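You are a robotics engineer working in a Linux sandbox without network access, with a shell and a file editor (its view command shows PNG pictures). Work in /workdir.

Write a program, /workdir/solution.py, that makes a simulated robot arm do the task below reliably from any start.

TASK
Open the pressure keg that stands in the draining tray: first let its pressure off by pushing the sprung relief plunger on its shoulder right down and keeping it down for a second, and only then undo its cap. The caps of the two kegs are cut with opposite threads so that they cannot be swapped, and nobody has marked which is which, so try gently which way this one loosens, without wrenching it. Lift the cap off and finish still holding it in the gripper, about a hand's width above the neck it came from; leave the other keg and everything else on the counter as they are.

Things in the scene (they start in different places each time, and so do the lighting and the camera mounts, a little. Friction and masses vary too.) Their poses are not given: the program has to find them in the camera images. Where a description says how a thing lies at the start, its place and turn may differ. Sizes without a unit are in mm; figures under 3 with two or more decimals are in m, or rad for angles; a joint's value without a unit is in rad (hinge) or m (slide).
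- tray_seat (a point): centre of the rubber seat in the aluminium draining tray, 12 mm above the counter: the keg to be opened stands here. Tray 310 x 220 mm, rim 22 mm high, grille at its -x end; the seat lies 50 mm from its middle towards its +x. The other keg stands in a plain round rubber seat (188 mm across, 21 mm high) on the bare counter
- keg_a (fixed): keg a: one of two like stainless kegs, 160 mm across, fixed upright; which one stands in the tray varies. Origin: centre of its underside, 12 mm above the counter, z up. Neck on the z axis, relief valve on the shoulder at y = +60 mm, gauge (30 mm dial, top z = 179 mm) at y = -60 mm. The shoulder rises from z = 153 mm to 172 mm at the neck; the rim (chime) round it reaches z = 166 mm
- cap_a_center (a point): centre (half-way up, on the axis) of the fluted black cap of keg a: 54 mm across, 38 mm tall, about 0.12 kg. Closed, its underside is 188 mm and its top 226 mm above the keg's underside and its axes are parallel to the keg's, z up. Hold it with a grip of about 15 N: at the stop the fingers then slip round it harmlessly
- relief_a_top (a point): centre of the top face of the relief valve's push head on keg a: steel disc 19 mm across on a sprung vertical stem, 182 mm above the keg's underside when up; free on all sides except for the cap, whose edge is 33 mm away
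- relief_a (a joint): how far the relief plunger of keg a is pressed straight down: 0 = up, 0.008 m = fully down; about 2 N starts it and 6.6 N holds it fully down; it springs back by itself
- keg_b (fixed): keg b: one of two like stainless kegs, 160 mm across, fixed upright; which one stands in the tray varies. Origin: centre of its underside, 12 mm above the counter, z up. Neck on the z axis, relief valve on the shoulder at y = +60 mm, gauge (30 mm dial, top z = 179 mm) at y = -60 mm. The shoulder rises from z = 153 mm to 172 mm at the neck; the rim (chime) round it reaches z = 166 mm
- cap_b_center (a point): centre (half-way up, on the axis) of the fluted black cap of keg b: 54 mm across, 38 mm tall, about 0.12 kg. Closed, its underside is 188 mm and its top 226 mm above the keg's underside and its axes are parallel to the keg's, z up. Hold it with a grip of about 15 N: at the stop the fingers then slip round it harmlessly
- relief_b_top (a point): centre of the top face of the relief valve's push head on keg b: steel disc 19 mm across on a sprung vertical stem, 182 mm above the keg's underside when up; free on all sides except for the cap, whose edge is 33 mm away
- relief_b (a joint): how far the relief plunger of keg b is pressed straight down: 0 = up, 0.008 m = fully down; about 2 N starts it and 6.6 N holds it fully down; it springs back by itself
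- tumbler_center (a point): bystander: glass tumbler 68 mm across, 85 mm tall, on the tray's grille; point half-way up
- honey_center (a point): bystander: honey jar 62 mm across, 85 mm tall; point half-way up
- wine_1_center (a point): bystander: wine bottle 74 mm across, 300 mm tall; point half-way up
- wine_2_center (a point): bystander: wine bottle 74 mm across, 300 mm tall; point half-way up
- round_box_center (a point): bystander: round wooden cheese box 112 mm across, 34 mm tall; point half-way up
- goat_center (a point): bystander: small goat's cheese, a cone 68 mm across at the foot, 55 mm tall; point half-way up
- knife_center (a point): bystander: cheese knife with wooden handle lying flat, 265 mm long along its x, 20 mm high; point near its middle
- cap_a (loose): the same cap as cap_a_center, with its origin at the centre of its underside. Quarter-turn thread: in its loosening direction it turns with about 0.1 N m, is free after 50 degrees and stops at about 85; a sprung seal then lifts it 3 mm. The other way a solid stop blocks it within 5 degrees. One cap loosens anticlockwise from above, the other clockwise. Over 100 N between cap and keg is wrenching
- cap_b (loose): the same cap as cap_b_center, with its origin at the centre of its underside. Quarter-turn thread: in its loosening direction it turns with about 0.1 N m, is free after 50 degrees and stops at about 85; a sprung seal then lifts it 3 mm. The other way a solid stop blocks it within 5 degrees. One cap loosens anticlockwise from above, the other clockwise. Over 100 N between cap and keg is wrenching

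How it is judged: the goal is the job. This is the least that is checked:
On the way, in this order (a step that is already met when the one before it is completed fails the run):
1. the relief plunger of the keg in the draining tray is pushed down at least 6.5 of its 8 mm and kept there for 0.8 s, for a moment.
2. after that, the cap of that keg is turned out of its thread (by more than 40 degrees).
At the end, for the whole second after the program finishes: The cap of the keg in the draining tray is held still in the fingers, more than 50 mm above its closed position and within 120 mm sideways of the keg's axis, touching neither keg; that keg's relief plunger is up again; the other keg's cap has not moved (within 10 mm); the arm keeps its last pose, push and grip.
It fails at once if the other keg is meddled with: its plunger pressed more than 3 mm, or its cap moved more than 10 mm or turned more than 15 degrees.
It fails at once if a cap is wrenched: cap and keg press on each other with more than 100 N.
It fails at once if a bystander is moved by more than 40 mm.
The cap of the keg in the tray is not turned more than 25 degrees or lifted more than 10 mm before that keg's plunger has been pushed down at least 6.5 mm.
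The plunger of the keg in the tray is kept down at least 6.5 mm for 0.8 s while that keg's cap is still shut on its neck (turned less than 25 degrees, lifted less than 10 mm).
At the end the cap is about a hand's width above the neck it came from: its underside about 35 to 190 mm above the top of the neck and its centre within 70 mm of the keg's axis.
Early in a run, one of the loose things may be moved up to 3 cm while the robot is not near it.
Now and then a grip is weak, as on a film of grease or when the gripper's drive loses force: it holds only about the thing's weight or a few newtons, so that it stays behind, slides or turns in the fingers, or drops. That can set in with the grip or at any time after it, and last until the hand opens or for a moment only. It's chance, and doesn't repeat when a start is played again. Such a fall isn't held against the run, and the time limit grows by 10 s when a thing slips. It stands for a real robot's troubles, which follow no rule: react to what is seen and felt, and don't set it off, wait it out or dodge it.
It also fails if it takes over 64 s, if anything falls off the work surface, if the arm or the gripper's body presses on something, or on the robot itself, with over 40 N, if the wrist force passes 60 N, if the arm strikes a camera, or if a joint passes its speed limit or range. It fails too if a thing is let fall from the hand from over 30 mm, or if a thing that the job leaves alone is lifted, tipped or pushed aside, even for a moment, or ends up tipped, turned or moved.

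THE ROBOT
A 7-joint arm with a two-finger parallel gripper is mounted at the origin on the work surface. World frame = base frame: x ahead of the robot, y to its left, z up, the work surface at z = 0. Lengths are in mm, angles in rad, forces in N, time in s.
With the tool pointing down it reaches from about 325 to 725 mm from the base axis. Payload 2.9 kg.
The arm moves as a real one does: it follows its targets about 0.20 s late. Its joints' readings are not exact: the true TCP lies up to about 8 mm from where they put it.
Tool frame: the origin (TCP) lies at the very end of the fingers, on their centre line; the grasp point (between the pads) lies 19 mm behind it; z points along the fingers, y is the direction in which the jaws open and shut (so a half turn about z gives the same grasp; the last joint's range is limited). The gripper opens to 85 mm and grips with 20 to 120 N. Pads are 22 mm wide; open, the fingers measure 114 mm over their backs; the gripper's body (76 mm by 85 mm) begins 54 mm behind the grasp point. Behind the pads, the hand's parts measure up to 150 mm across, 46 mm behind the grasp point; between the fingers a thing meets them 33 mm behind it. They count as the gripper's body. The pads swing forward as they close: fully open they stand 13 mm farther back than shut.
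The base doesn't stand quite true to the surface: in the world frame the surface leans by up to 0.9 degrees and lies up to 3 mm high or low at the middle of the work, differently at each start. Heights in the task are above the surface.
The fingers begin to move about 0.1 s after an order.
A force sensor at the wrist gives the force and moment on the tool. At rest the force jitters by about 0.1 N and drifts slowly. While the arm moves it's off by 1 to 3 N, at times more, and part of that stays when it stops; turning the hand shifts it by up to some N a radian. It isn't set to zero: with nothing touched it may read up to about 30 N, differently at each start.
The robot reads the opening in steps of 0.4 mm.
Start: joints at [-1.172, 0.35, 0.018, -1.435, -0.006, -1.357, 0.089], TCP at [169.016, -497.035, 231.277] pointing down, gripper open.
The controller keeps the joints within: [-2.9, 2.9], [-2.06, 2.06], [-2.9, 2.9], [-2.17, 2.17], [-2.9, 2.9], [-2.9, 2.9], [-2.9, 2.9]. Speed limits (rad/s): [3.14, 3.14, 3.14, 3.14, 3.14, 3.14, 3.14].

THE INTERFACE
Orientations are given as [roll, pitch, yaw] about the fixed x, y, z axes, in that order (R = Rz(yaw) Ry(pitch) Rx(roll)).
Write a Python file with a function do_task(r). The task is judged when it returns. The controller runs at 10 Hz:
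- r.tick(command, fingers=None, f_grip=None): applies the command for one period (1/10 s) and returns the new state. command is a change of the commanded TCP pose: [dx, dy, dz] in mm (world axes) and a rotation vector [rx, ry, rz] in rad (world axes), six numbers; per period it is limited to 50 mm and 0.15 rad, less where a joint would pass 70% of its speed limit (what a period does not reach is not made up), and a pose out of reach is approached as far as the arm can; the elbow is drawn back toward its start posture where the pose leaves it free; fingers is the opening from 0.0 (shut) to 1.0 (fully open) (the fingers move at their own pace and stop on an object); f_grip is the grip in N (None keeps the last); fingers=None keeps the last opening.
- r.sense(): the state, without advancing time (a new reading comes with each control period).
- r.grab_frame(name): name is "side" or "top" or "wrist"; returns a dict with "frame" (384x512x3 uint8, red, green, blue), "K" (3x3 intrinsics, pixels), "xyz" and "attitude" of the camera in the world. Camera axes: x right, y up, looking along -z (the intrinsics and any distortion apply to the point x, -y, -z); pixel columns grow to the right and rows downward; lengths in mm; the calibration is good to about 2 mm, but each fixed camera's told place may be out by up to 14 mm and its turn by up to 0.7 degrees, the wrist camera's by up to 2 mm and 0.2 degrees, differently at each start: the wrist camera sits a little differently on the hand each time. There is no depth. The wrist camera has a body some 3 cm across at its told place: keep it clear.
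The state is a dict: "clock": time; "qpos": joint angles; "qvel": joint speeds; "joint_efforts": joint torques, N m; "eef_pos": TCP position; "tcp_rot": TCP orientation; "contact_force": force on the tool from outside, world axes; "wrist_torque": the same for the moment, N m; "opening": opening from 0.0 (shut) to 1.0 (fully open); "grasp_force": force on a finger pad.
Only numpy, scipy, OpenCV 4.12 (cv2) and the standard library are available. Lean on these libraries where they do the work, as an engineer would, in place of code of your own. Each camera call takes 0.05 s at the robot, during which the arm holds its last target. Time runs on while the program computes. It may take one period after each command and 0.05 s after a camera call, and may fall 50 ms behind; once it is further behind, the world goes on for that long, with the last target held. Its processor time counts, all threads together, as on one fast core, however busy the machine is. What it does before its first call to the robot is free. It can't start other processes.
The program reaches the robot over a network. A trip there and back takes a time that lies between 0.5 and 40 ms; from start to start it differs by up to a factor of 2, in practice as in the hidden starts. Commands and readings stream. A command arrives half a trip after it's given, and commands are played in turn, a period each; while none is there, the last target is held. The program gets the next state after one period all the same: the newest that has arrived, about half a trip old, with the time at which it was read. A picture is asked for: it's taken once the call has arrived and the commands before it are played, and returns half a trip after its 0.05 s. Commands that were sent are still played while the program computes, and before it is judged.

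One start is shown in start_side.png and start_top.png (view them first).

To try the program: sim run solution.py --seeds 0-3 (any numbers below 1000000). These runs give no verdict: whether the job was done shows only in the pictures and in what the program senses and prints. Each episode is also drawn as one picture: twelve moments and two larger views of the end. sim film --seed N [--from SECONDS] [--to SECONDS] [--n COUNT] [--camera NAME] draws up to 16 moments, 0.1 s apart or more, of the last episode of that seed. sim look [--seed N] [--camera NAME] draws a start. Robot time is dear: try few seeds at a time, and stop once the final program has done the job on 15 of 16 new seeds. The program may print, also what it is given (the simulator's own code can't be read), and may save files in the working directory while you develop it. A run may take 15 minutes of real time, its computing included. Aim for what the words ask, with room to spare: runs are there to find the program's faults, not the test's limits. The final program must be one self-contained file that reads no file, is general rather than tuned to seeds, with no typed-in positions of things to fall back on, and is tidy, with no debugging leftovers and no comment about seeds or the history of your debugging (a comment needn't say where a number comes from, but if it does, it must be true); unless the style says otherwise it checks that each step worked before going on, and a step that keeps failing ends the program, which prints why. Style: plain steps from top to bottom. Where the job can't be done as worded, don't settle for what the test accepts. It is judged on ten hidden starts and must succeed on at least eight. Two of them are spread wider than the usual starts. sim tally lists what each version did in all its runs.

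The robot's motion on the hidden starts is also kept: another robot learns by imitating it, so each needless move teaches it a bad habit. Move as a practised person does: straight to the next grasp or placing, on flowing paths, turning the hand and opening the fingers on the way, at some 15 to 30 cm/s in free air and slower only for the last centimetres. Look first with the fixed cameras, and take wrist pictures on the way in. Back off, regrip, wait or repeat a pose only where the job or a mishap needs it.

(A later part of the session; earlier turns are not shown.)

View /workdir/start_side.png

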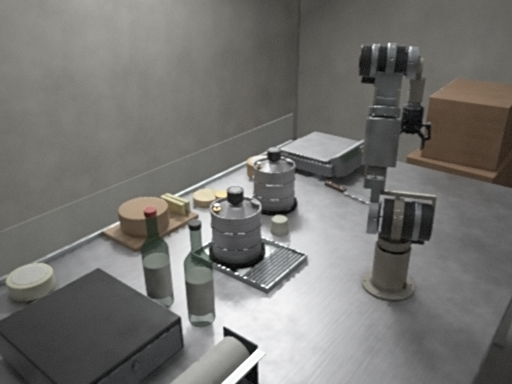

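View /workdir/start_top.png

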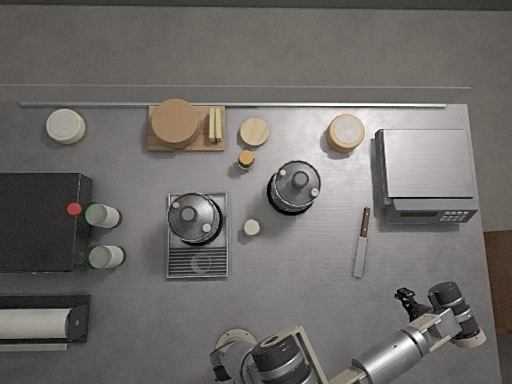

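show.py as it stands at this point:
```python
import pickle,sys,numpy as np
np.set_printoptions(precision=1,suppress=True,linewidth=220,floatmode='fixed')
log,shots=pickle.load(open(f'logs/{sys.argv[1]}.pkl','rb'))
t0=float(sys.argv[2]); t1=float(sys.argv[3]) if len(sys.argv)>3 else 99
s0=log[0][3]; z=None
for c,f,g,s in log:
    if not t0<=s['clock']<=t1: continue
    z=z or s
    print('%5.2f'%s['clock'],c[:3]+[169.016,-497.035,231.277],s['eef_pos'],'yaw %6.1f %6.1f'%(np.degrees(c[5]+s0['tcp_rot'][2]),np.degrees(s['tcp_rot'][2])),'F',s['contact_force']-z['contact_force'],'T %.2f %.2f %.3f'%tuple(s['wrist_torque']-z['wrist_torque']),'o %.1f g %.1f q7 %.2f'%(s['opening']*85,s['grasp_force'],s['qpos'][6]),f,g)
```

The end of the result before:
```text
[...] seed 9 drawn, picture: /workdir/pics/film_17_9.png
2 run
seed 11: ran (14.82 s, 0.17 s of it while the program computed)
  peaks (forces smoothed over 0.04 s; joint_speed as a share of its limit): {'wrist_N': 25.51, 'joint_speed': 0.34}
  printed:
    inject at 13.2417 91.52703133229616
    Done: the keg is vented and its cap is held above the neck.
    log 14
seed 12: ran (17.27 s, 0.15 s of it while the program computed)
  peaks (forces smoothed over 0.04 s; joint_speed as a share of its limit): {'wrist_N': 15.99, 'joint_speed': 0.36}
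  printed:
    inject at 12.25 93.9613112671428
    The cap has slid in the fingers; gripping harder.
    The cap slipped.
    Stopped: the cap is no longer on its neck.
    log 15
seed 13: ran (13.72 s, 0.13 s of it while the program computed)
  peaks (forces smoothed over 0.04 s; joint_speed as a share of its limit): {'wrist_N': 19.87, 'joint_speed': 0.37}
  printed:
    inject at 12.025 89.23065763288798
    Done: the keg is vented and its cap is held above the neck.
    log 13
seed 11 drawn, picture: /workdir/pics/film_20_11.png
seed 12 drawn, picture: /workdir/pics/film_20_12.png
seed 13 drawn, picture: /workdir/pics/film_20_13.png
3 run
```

```bash
cd /workdir; python3 show.py 12 10.5 | cut -c1-150; sim film --seed 12 --from 12 --to 14.5 --n 16 --camera wrist
```

View /workdir/pics/film_20_11.png

View /workdir/pics/film_20_12.png

View /workdir/pics/film_20_13.png

```text
10.58 [447.0 249.3 204.6] [447.3 249.1 204.7] yaw   38.0   48.2 F [0.0 0.0 0.0] T 0.00 0.00 0.000 o 55.6 g 0.3 q7 -0.25 0.655 None
10.68 [447.1 249.2 204.6] [447.4 249.0 204.6] yaw   32.8   43.2 F [-0.4  0.4  0.0] T -0.01 0.05 -0.012 o 55.6 g 0.2 q7 -0.17 0.655 None
10.78 [447.2 249.2 204.6] [447.3 249.0 204.6] yaw   27.7   38.1 F [ 0.0 -0.8 -0.7] T 0.01 0.09 -0.015 o 55.6 g 0.1 q7 -0.08 0.655 None
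10.88 [447.2 249.1 204.6] [447.2 249.0 204.6] yaw   22.5   33.0 F [-0.6 -0.4 -0.9] T 0.00 0.04 -0.014 o 55.6 g 0.3 q7 0.00 0.655 None
10.98 [447.2 249.1 204.6] [447.5 248.8 204.6] yaw   17.4   27.9 F [-1.2 -0.6 -0.3] T 0.02 0.07 -0.016 o 55.6 g 0.2 q7 0.09 0.655 None
11.08 [447.3 249.0 204.6] [447.7 248.7 204.6] yaw   12.2   22.7 F [-0.8 -1.6 -0.6] T 0.03 0.07 -0.013 o 55.6 g 0.2 q7 0.18 0.655 None
11.18 [447.4 248.9 204.6] [447.5 248.6 204.6] yaw    7.1   17.5 F [-1.3 -1.2  0.0] T 0.05 0.11 -0.028 o 55.6 g 0.1 q7 0.26 0.655 None
11.28 [447.4 248.8 204.6] [447.4 248.7 204.5] yaw    3.4   12.4 F [-0.4 -0.4  0.8] T 0.09 0.14 -0.023 o 55.6 g 0.0 q7 0.35 0.655 None
11.38 [447.4 248.8 204.6] [447.6 248.5 204.5] yaw    1.9    7.9 F [-0.7 -2.5 -0.3] T 0.07 0.11 -0.022 o 55.6 g 0.1 q7 0.42 0.655 None
11.48 [447.5 248.7 204.6] [447.6 248.4 204.6] yaw    1.3    4.7 F [-0.7 -1.9 -0.5] T 0.06 0.10 -0.021 o 55.6 g 0.1 q7 0.48 0.655 None
11.58 [447.5 248.6 206.6] [447.6 248.4 204.6] yaw    1.3    2.8 F [-0.7 -1.4 -0.0] T 0.07 0.11 -0.015 o 55.6 g 0.1 q7 0.51 0.655 None
11.68 [447.6 248.5 208.6] [447.4 248.3 204.9] yaw    1.3    1.9 F [-1.2 -1.4 -0.2] T 0.11 0.12 -0.020 o 55.6 g 0.0 q7 0.53 0.655 None
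11.78 [447.5 248.5 210.6] [447.2 248.4 205.6] yaw    1.3    1.5 F [-0.9 -1.9 -0.4] T 0.03 0.07 -0.014 o 55.6 g 0.3 q7 0.53 0.655 None
11.88 [447.4 248.4 212.6] [447.1 248.3 206.2] yaw    1.3    1.3 F [-1.2 -1.5 -0.0] T 0.09 0.13 -0.033 o 55.6 g 0.0 q7 0.54 0.655 None
11.98 [447.3 248.4 214.6] [447.1 248.4 207.8] yaw    1.3    1.2 F [-0.7 -1.2 -0.5] T 0.06 0.12 -0.024 o 55.6 g 0.2 q7 0.54 0.655 None
12.08 [447.3 248.4 216.6] [447.1 248.4 210.7] yaw    1.3    1.3 F [-0.7 -1.2 -1.1] T 0.07 0.13 -0.024 o 55.6 g 0.1 q7 0.54 0.655 None
12.18 [447.2 248.4 221.6] [447.1 248.4 213.6] yaw    1.3    1.3 F [-1.5 -1.4 -0.5] T 0.08 0.13 -0.022 o 55.6 g 0.1 q7 0.54 0.655 None
12.28 [447.2 248.4 226.6] [447.1 248.4 217.2] yaw    1.3    1.3 F [-1.4 -1.4 -0.0] T 0.08 0.13 -0.037 o 55.6 g 0.1 q7 0.54 0.655 None
12.45 [447.2 249.0 223.6] [447.2 248.5 223.9] yaw    1.3    1.3 F [-1.0 -1.9  0.3] T 0.09 0.13 -0.024 o 55.6 g 0.1 q7 0.55 0.655 None
12.55 [447.2 249.4 220.6] [447.2 248.5 224.6] yaw    1.3    1.3 F [-1.2 -1.7 -0.4] T 0.02 0.09 -0.014 o 55.6 g 0.2 q7 0.55 0.655 None
12.65 [447.2 249.7 217.6] [447.2 248.5 224.5] yaw    1.3    1.3 F [-0.9 -2.4 -0.1] T -0.07 0.04 -0.015 o 55.6 g 0.5 q7 0.55 0.655 None
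12.75 [447.2 249.9 214.6] [448.1 248.7 223.9] yaw    1.3    0.6 F [-2.2 -4.1  2.7] T -0.47 0.30 -0.054 o 55.6 g 1.4 q7 0.56 0.655 None
12.85 [447.2 250.0 211.6] [448.6 248.7 221.3] yaw    1.3    0.9 F [-1.4 -4.6  2.8] T -0.47 0.18 -0.041 o 55.6 g 1.4 q7 0.56 0.655 None
12.95 [447.2 250.1 208.6] [448.7 248.6 218.6] yaw    1.3    1.1 F [-1.4 -4.0  2.7] T -0.45 0.16 -0.032 o 55.6 g 1.3 q7 0.56 0.655 None
13.05 [447.2 250.1 208.6] [448.6 248.6 214.7] yaw    1.3    1.3 F [-0.9 -4.6  2.0] T -0.43 0.12 -0.025 o 55.6 g 1.3 q7 0.55 1.0 None
13.15 [447.2 250.1 208.6] [446.8 251.6 211.0] yaw    1.3    1.3 F [-0.7 -1.3 -0.3] T 0.11 0.13 -0.033 o 66.1 g 0.0 q7 0.56 1.0 None
13.25 [447.2 250.1 208.6] [445.4 253.7 209.5] yaw    1.3    1.6 F [-1.2 -1.2 -0.5] T 0.11 0.13 -0.026 o 79.8 g 0.0 q7 0.56 1.0 None
13.42 [447.3 249.6 206.0] [445.2 253.7 208.6] yaw    1.3    1.6 F [-1.5 -1.6  0.1] T 0.09 0.13 -0.026 o 84.9 g 0.0 q7 0.56 1.0 None
13.52 [447.5 248.9 202.8] [446.2 251.9 207.6] yaw    1.3    1.5 F [-0.8 -2.0 -0.1] T 0.11 0.13 -0.016 o 84.9 g 0.0 q7 0.56 1.0 None
13.62 [447.6 248.7 201.7] [446.8 250.5 205.4] yaw    1.3    1.3 F [-0.9 -1.5  0.1] T 0.12 0.13 -0.023 o 84.9 g 0.0 q7 0.56 1.0 None
13.72 [447.6 248.7 201.7] [447.2 249.4 203.4] yaw    1.3    1.3 F [-1.6 -1.1 -0.6] T 0.11 0.14 -0.022 o 84.9 g 0.0 q7 0.55 0.0 20.0
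13.82 [447.6 248.7 201.7] [447.4 248.9 202.3] yaw    1.3    1.3 F [-1.2 -1.2 -0.2] T 0.11 0.13 -0.020 o 75.2 g 0.0 q7 0.55 0.0 None
13.92 [447.6 248.7 201.7] [447.6 248.7 201.9] yaw    1.3    1.3 F [-1.1 -1.0 -0.2] T 0.11 0.13 -0.029 o 61.1 g 0.0 q7 0.55 0.0 None
14.02 [447.6 248.7 201.7] [447.7 248.1 201.9] yaw    1.3    1.3 F [-6.0 -3.2  9.7] T -0.36 1.00 -0.039 o 53.8 g 22.4 q7 0.56 0.0 None
14.12 [447.7 248.2 201.9] [447.7 248.1 201.9] yaw    1.3    1.3 F [-6.2 -4.0  7.1] T -0.45 0.94 -0.037 o 53.8 g 22.2 q7 0.56 0.0 None
14.22 [447.4 248.1 203.9] [448.1 248.0 201.3] yaw    1.3    1.3 F [-1.3 -0.5 -0.1] T 0.23 0.18 -0.017 o 53.8 g 22.0 q7 0.55 0.0 None
14.32 [447.6 248.1 205.9] [448.1 248.1 201.3] yaw    1.3    1.3 F [-1.7 -1.9  1.9] T -0.05 0.24 -0.021 o 53.8 g 22.2 q7 0.56 0.0 None
14.42 [447.8 248.1 207.9] [448.1 248.0 201.3] yaw    1.3    1.3 F [-1.0 -1.4  0.9] T 0.08 0.06 -0.030 o 53.8 g 22.2 q7 0.56 0.0 None
14.52 [447.8 248.1 209.9] [447.5 248.0 201.4] yaw    1.3    1.4 F [ 0.7  0.5 -1.6] T 0.39 -0.17 -0.028 o 53.8 g 21.9 q7 0.56 0.0 None
14.62 [447.7 248.0 211.9] [446.0 248.0 203.6] yaw    1.3    1.4 F [-1.0 -1.6 -2.5] T 0.03 0.10 -0.024 o 53.8 g 21.4 q7 0.56 0.0 None
14.72 [447.2 248.0 213.9] [446.3 248.0 207.1] yaw    1.3    1.4 F [-1.2 -1.2 -2.3] T 0.10 0.16 -0.019 o 53.5 g 21.4 q7 0.56 0.0 None
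14.82 [446.9 248.0 218.9] [446.7 248.0 210.3] yaw    1.3    1.4 F [-1.1 -1.1 -2.7] T 0.11 0.13 -0.023 o 53.5 g 21.4 q7 0.56 0.0 None
14.92 [446.9 248.0 223.9] [446.7 248.0 214.1] yaw    1.3    1.4 F [-1.4 -1.8 -2.2] T 0.12 0.14 -0.028 o 53.5 g 21.4 q7 0.56 0.0 None
15.08 [447.0 248.7 220.9] [446.9 248.1 221.1] yaw    1.3    1.4 F [-1.2 -1.5 -1.7] T 0.10 0.14 -0.024 o 53.1 g 21.4 q7 0.56 0.0 None
15.18 [447.0 249.2 217.9] [447.0 248.1 221.8] yaw    1.3    1.3 F [-1.2 -1.8 -1.0] T 0.06 0.12 -0.016 o 53.1 g 21.4 q7 0.56 0.0 None
15.28 [447.1 249.6 214.9] [447.0 248.1 221.8] yaw    1.3    1.3 F [-0.9 -1.6 -0.7] T 0.04 0.11 -0.027 o 53.1 g 21.4 q7 0.56 0.0 None
15.38 [447.1 249.8 211.9] [447.7 248.2 221.7] yaw    1.3    1.3 F [-2.8 -3.3  1.2] T -0.33 0.42 -0.026 o 53.1 g 21.7 q7 0.56 0.0 None
15.48 [447.1 250.0 208.9] [449.7 248.2 219.8] yaw    1.3    1.1 F [-1.8 -0.7  2.9] T 0.15 0.21 -0.024 o 53.1 g 24.4 q7 0.56 0.0 None
15.58 [447.1 250.0 208.9] [449.6 248.2 216.1] yaw    1.3    1.1 F [-1.3 -0.6  3.0] T 0.07 0.09 -0.023 o 53.1 g 29.7 q7 0.56 1.0 None
15.68 [447.1 250.0 208.9] [448.6 248.1 212.0] yaw    1.3    1.1 F [-0.9 -0.9 -0.4] T 0.11 0.13 -0.032 o 63.6 g 0.0 q7 0.56 1.0 None
15.78 [447.1 250.0 208.9] [448.1 248.6 210.3] yaw    1.3    1.2 F [-0.9 -1.9 -0.5] T 0.12 0.14 -0.032 o 77.3 g 0.0 q7 0.56 1.0 None
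15.95 [447.3 249.5 206.2] [447.5 249.6 209.2] yaw    1.3    1.3 F [-1.1 -1.4  0.0] T 0.11 0.14 -0.024 o 84.9 g 0.0 q7 0.57 1.0 None
16.05 [447.5 249.0 202.9] [447.3 249.9 208.0] yaw    1.3    1.3 F [-1.4 -1.3 -0.2] T 0.12 0.13 -0.024 o 84.9 g 0.0 q7 0.57 1.0 None
16.15 [447.6 248.8 201.7] [447.2 249.8 205.7] yaw    1.3    1.3 F [-1.2 -1.2 -0.5] T 0.12 0.12 -0.020 o 84.9 g 0.0 q7 0.57 1.0 None
16.25 [447.6 248.8 201.7] [447.1 249.8 203.5] yaw    1.3    1.4 F [-1.4 -1.4 -0.1] T 0.11 0.13 -0.012 o 84.9 g 0.0 q7 0.56 0.0 20.0
16.35 [447.6 248.8 201.7] [446.9 250.0 202.4] yaw    1.3    1.5 F [-1.2 -1.3 -0.2] T 0.11 0.13 -0.018 o 75.2 g 0.0 q7 0.56 0.0 None
16.45 [447.6 248.8 201.7] [446.9 250.1 202.0] yaw    1.3    1.5 F [-1.4 -1.3 -0.2] T 0.11 0.13 -0.021 o 61.1 g 0.0 q7 0.56 0.0 None
16.55 [447.6 248.8 201.7] [447.7 248.3 202.2] yaw    1.3    1.4 F [-7.6  1.1 10.4] T 0.49 1.21 -0.023 o 53.8 g 22.2 q7 0.56 0.0 None
16.65 [447.7 248.4 202.1] [447.7 248.4 202.3] yaw    1.3    1.5 F [-3.5 -3.7  7.9] T -0.43 0.50 -0.028 o 53.8 g 22.1 q7 0.56 0.0 None
16.75 [447.7 248.4 204.1] [447.7 248.4 202.2] yaw    1.3    1.5 F [-4.6 -3.7  9.4] T -0.37 0.68 -0.025 o 53.8 g 22.2 q7 0.56 0.0 None
16.85 [447.6 248.3 206.1] [447.7 248.4 202.2] yaw    1.3    1.5 F [-5.2 -3.3  9.9] T -0.34 0.82 -0.023 o 53.8 g 22.2 q7 0.56 0.0 None
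16.95 [447.5 248.4 208.1] [447.6 248.4 202.3] yaw    1.3    1.5 F [-1.3 -1.7  8.7] T -0.06 0.14 -0.028 o 53.8 g 22.1 q7 0.56 0.0 None
17.05 [447.5 248.4 210.1] [447.6 248.3 202.3] yaw    1.3    1.5 F [-0.6 -1.4  5.3] T -0.00 0.02 -0.027 o 53.8 g 21.8 q7 0.56 0.0 None
17.15 [447.5 248.3 212.1] [447.5 248.3 202.5] yaw    1.3    1.5 F [ 2.1  0.4 -4.9] T 0.28 -0.52 -0.024 o 53.8 g 22.0 q7 0.56 0.0 None
17.25 [447.6 248.3 214.1] [447.5 248.3 202.7] yaw    1.3    1.5 F [  5.8   2.5 -18.8] T 0.68 -1.22 -0.017 o 53.5 g 24.7 q7 0.56 0.0 None
17.35 [447.6 248.3 202.3] [447.4 248.3 202.8] yaw    1.3    1.5 F [  7.4   3.7 -24.6] T 0.88 -1.50 -0.018 o 53.5 g 25.8 q7 0.56 0.0 None
17.45 [447.6 248.3 202.3] [447.5 248.3 202.8] yaw    1.3    1.5 F [  5.4   2.2 -22.9] T 0.62 -1.18 -0.027 o 53.5 g 25.9 q7 0.56 0.0 None
17.55 [447.6 248.3 202.3] [447.6 248.3 202.6] yaw    1.3    1.5 F [-0.3 -0.7 -9.3] T 0.10 -0.18 -0.014 o 53.5 g 27.0 q7 0.56 0.0 None
17.65 [447.6 248.3 202.3] [447.6 248.3 202.5] yaw    1.3    1.5 F [-1.5 -1.3 -2.3] T -0.00 0.07 -0.015 o 53.5 g 27.5 q7 0.56 0.0 None
17.75 [447.6 248.3 202.3] [447.6 248.3 202.4] yaw   -0.2    1.5 F [-1.9 -1.5  1.2] T -0.03 0.15 -0.019 o 53.5 g 27.8 q7 0.56 0.0 None
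17.85 [447.6 248.3 202.4] [447.6 248.3 202.4] yaw   -0.8    1.1 F [-2.3 -1.7  2.4] T -0.11 0.25 0.021 o 53.5 g 27.9 q7 0.57 0.0 None
17.95 [447.6 248.3 202.4] [447.7 248.3 202.4] yaw   -1.5    0.3 F [-2.6 -2.1  2.7] T -0.06 0.30 0.027 o 53.5 g 27.9 q7 0.58 0.0 None
18.05 [447.6 248.3 202.5] [447.8 248.3 202.4] yaw   -2.2   -0.5 F [-2.0 -1.6  2.0] T -0.06 0.23 0.032 o 53.5 g 27.9 q7 0.60 0.0 None
18.15 [447.7 248.3 202.5] [447.8 248.3 202.4] yaw   -2.9   -1.3 F [-1.7 -1.6  1.1] T -0.04 0.18 0.036 o 53.5 g 27.8 q7 0.61 0.0 None
18.25 [447.7 248.3 202.5] [447.8 248.2 202.4] yaw   -3.6   -1.9 F [-1.6 -1.8  0.0] T -0.09 0.14 0.103 o 53.5 g 27.7 q7 0.62 0.0 None
18.35 [447.7 248.3 202.5] [447.7 248.0 202.4] yaw   -4.3   -2.6 F [-2.3 -1.9 -0.3] T -0.15 0.24 0.106 o 53.5 g 27.6 q7 0.63 0.0 None
18.45 [447.7 248.2 202.5] [447.6 247.8 202.4] yaw   -5.0   -3.3 F [-2.7 -2.5 -0.8] T -0.21 0.35 0.122 o 53.5 g 27.6 q7 0.65 0.0 None
18.55 [447.7 248.1 202.5] [447.5 247.7 202.5] yaw   -5.7   -4.0 F [-2.6 -2.9 -0.6] T -0.27 0.35 0.235 o 53.5 g 27.6 q7 0.66 0.0 None
18.65 [447.6 248.0 202.5] [447.5 247.7 202.5] yaw   -6.3   -4.6 F [-1.7 -2.9 -1.2] T -0.27 0.19 0.542 o 53.5 g 27.6 q7 0.67 0.0 None
18.75 [447.6 248.0 202.5] [447.5 247.6 202.5] yaw   -2.3   -5.0 F [-1.2 -3.1 -1.7] T -0.30 0.07 0.789 o 53.5 g 27.5 q7 0.67 0.0 None
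18.85 [447.6 247.9 202.5] [447.4 247.7 202.5] yaw   -0.8   -4.5 F [-1.9 -2.8 -0.8] T -0.25 0.19 0.262 o 53.5 g 27.6 q7 0.66 0.0 None
18.95 [447.5 247.8 202.5] [447.5 247.7 202.4] yaw    1.6   -3.6 F [-4.8 -3.3  1.8] T -0.36 0.62 -0.028 o 53.5 g 27.9 q7 0.65 0.0 None
19.05 [447.4 247.8 202.5] [447.5 247.9 202.4] yaw    5.7   -1.7 F [-3.2 -2.5  1.6] T -0.21 0.30 -0.080 o 53.5 g 27.8 q7 0.62 0.0 None
19.15 [447.4 247.8 202.5] [447.5 248.0 202.4] yaw   10.8    1.1 F [-3.1 -1.9  1.4] T -0.10 0.33 -0.095 o 53.5 g 27.8 q7 0.57 0.0 None
19.25 [447.4 247.9 202.4] [447.5 248.2 202.4] yaw   16.0    5.1 F [-2.5 -1.2  1.2] T -0.13 0.25 -0.099 o 53.5 g 27.8 q7 0.50 0.0 None
19.35 [447.5 248.0 202.4] [447.5 248.3 202.4] yaw   21.2    9.8 F [-1.8 -2.1  1.7] T -0.10 0.26 -0.088 o 53.5 g 27.8 q7 0.42 0.0 None
19.45 [447.5 248.1 202.4] [447.5 248.4 202.4] yaw   26.3   14.7 F [-2.3 -1.2  2.2] T -0.09 0.26 -0.082 o 53.5 g 27.8 q7 0.34 0.0 None
19.55 [447.5 248.2 202.5] [447.4 248.6 202.4] yaw   31.5   19.8 F [-1.6 -1.7  0.6] T -0.09 0.27 -0.077 o 53.5 g 27.8 q7 0.25 0.0 None
19.65 [447.5 248.3 202.4] [447.4 248.8 202.4] yaw   36.6   25.0 F [-2.8 -1.0  2.2] T -0.10 0.28 -0.070 o 53.5 g 27.8 q7 0.17 0.0 None
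19.75 [447.4 248.4 202.5] [447.3 248.9 202.4] yaw   41.8   30.1 F [-2.6 -1.0  1.5] T -0.10 0.29 -0.065 o 53.5 g 27.8 q7 0.08 0.0 None
19.85 [447.4 248.6 202.5] [447.3 249.1 202.4] yaw   46.9   35.3 F [-2.0 -0.6  1.6] T -0.11 0.29 -0.067 o 53.5 g 27.8 q7 -0.00 0.0 None
19.95 [447.4 248.8 202.4] [447.2 249.3 202.4] yaw   52.1   40.4 F [-2.4 -0.7  1.8] T -0.13 0.32 -0.062 o 53.5 g 27.9 q7 -0.09 0.0 None
20.05 [447.3 248.9 202.4] [447.2 249.5 202.5] yaw   57.3   45.6 F [-2.3 -0.2  2.6] T -0.16 0.35 -0.058 o 53.5 g 27.9 q7 -0.18 0.0 None
20.15 [447.3 249.1 202.6] [447.2 249.7 202.8] yaw   62.4   50.8 F [-3.1 -0.9  4.2] T -0.22 0.46 -0.055 o 53.5 g 28.1 q7 -0.27 0.0 None
20.25 [447.3 249.3 202.9] [447.4 249.8 203.2] yaw   65.5   55.8 F [-2.1 -1.3  4.4] T -0.22 0.43 -0.054 o 53.5 g 28.1 q7 -0.35 0.0 None
20.35 [447.3 249.4 203.2] [447.5 250.0 203.3] yaw   66.7   60.1 F [-2.2 -1.6  4.1] T -0.26 0.43 -0.046 o 53.5 g 28.1 q7 -0.42 0.0 None
20.45 [447.3 249.6 203.4] [447.6 250.1 203.5] yaw   67.2   63.0 F [-3.5 -0.7  3.8] T -0.30 0.47 -0.041 o 53.5 g 28.1 q7 -0.47 0.0 None
20.55 [447.4 249.8 205.4] [447.6 250.2 203.5] yaw   67.2   64.9 F [-3.1 -0.3  4.2] T -0.18 0.45 -0.037 o 53.5 g 28.1 q7 -0.51 0.0 None
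20.65 [447.5 249.9 207.4] [447.6 250.2 203.6] yaw   67.2   66.1 F [-1.1 -0.0  3.9] T -0.16 0.21 -0.045 o 53.5 g 28.1 q7 -0.53 0.0 None
20.75 [447.5 250.0 209.4] [447.6 250.2 203.9] yaw   67.2   66.7 F [-0.4  0.7  3.1] T -0.03 0.05 -0.042 o 53.5 g 28.1 q7 -0.54 0.0 None
20.85 [447.5 250.0 211.4] [447.0 249.8 205.4] yaw   67.2   67.0 F [-0.9  0.2 -1.6] T -0.07 0.14 -0.009 o 53.5 g 27.7 q7 -0.54 0.0 None
20.95 [447.4 250.0 213.4] [446.1 248.8 207.4] yaw   67.2   67.2 F [-1.0  0.0 -1.7] T -0.06 0.16 -0.016 o 53.5 g 27.7 q7 -0.54 0.0 None
21.05 [447.0 249.6 215.4] [446.8 248.9 210.0] yaw   67.2   67.3 F [-1.3  0.5 -1.8] T -0.05 0.13 -0.013 o 53.5 g 27.7 q7 -0.55 0.0 None
21.15 [446.9 249.4 220.4] [447.1 248.9 212.7] yaw   67.2   67.3 F [-0.9 -0.0 -1.7] T -0.05 0.14 -0.009 o 53.5 g 27.7 q7 -0.55 0.0 None
21.25 [447.0 249.3 225.4] [446.9 249.1 216.2] yaw   67.2   67.3 F [-0.8 -0.2 -1.7] T -0.05 0.14 -0.006 o 53.5 g 27.7 q7 -0.55 0.0 None
21.42 [447.0 249.3 233.2] [447.0 249.2 223.0] yaw   67.2   67.3 F [-0.8  0.2 -2.0] T -0.05 0.13 -0.007 o 53.5 g 27.7 q7 -0.55 0.0 None
21.52 [447.0 249.3 246.8] [446.8 249.1 227.5] yaw   67.2   67.3 F [-1.6 -0.2 -2.1] T -0.05 0.13 -0.008 o 53.5 g 27.7 q7 -0.55 0.0 None
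21.62 [447.0 249.5 262.8] [446.9 249.2 236.1] yaw   67.2   67.3 F [-1.3  0.3 -2.9] T -0.06 0.13 -0.019 o 53.5 g 27.7 q7 -0.55 0.0 None
21.72 [447.1 249.7 276.5] [447.2 249.4 248.8] yaw   67.2   67.3 F [-1.7  0.4 -2.0] T -0.06 0.13 -0.009 o 53.5 g 27.7 q7 -0.55 0.0 None
21.82 [447.1 249.9 287.7] [447.4 249.6 262.6] yaw   67.2   67.3 F [-0.7  0.3 -1.6] T -0.06 0.13 -0.013 o 53.5 g 27.7 q7 -0.56 0.0 None
21.92 [447.1 250.1 296.5] [447.5 249.6 275.5] yaw   67.2   67.3 F [-1.8  0.5 -1.6] T -0.05 0.14 -0.008 o 53.5 g 27.7 q7 -0.56 0.0 None
22.02 [447.2 250.2 303.0] [447.6 249.6 286.4] yaw   67.2   67.3 F [-0.1  0.1 -1.4] T -0.06 0.13 -0.011 o 53.5 g 27.7 q7 -0.56 0.0 None
22.12 [447.2 250.3 307.0] [447.5 249.8 295.1] yaw   67.2   67.3 F [-1.3 -0.3 -2.2] T -0.06 0.14 -0.001 o 53.5 g 27.7 q7 -0.56 0.0 None
22.22 [447.2 250.4 308.7] [447.3 250.2 301.4] yaw   67.2   67.3 F [-0.9 -0.4 -1.6] T -0.06 0.13 -0.012 o 53.5 g 27.7 q7 -0.56 0.0 None
22.32 [447.2 250.4 308.7] [447.1 250.7 305.4] yaw   67.2   67.4 F [-0.9 -0.0 -1.6] T -0.06 0.14 -0.011 o 53.5 g 27.7 q7 -0.56 0.0 None
22.42 [447.2 250.4 308.7] [446.9 250.9 307.4] yaw   67.2   67.4 F [-0.9  0.5 -1.7] T -0.05 0.14 -0.007 o 53.5 g 27.7 q7 -0.56 0.0 None
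picture: /workdir/pics/part_0_12.png
```

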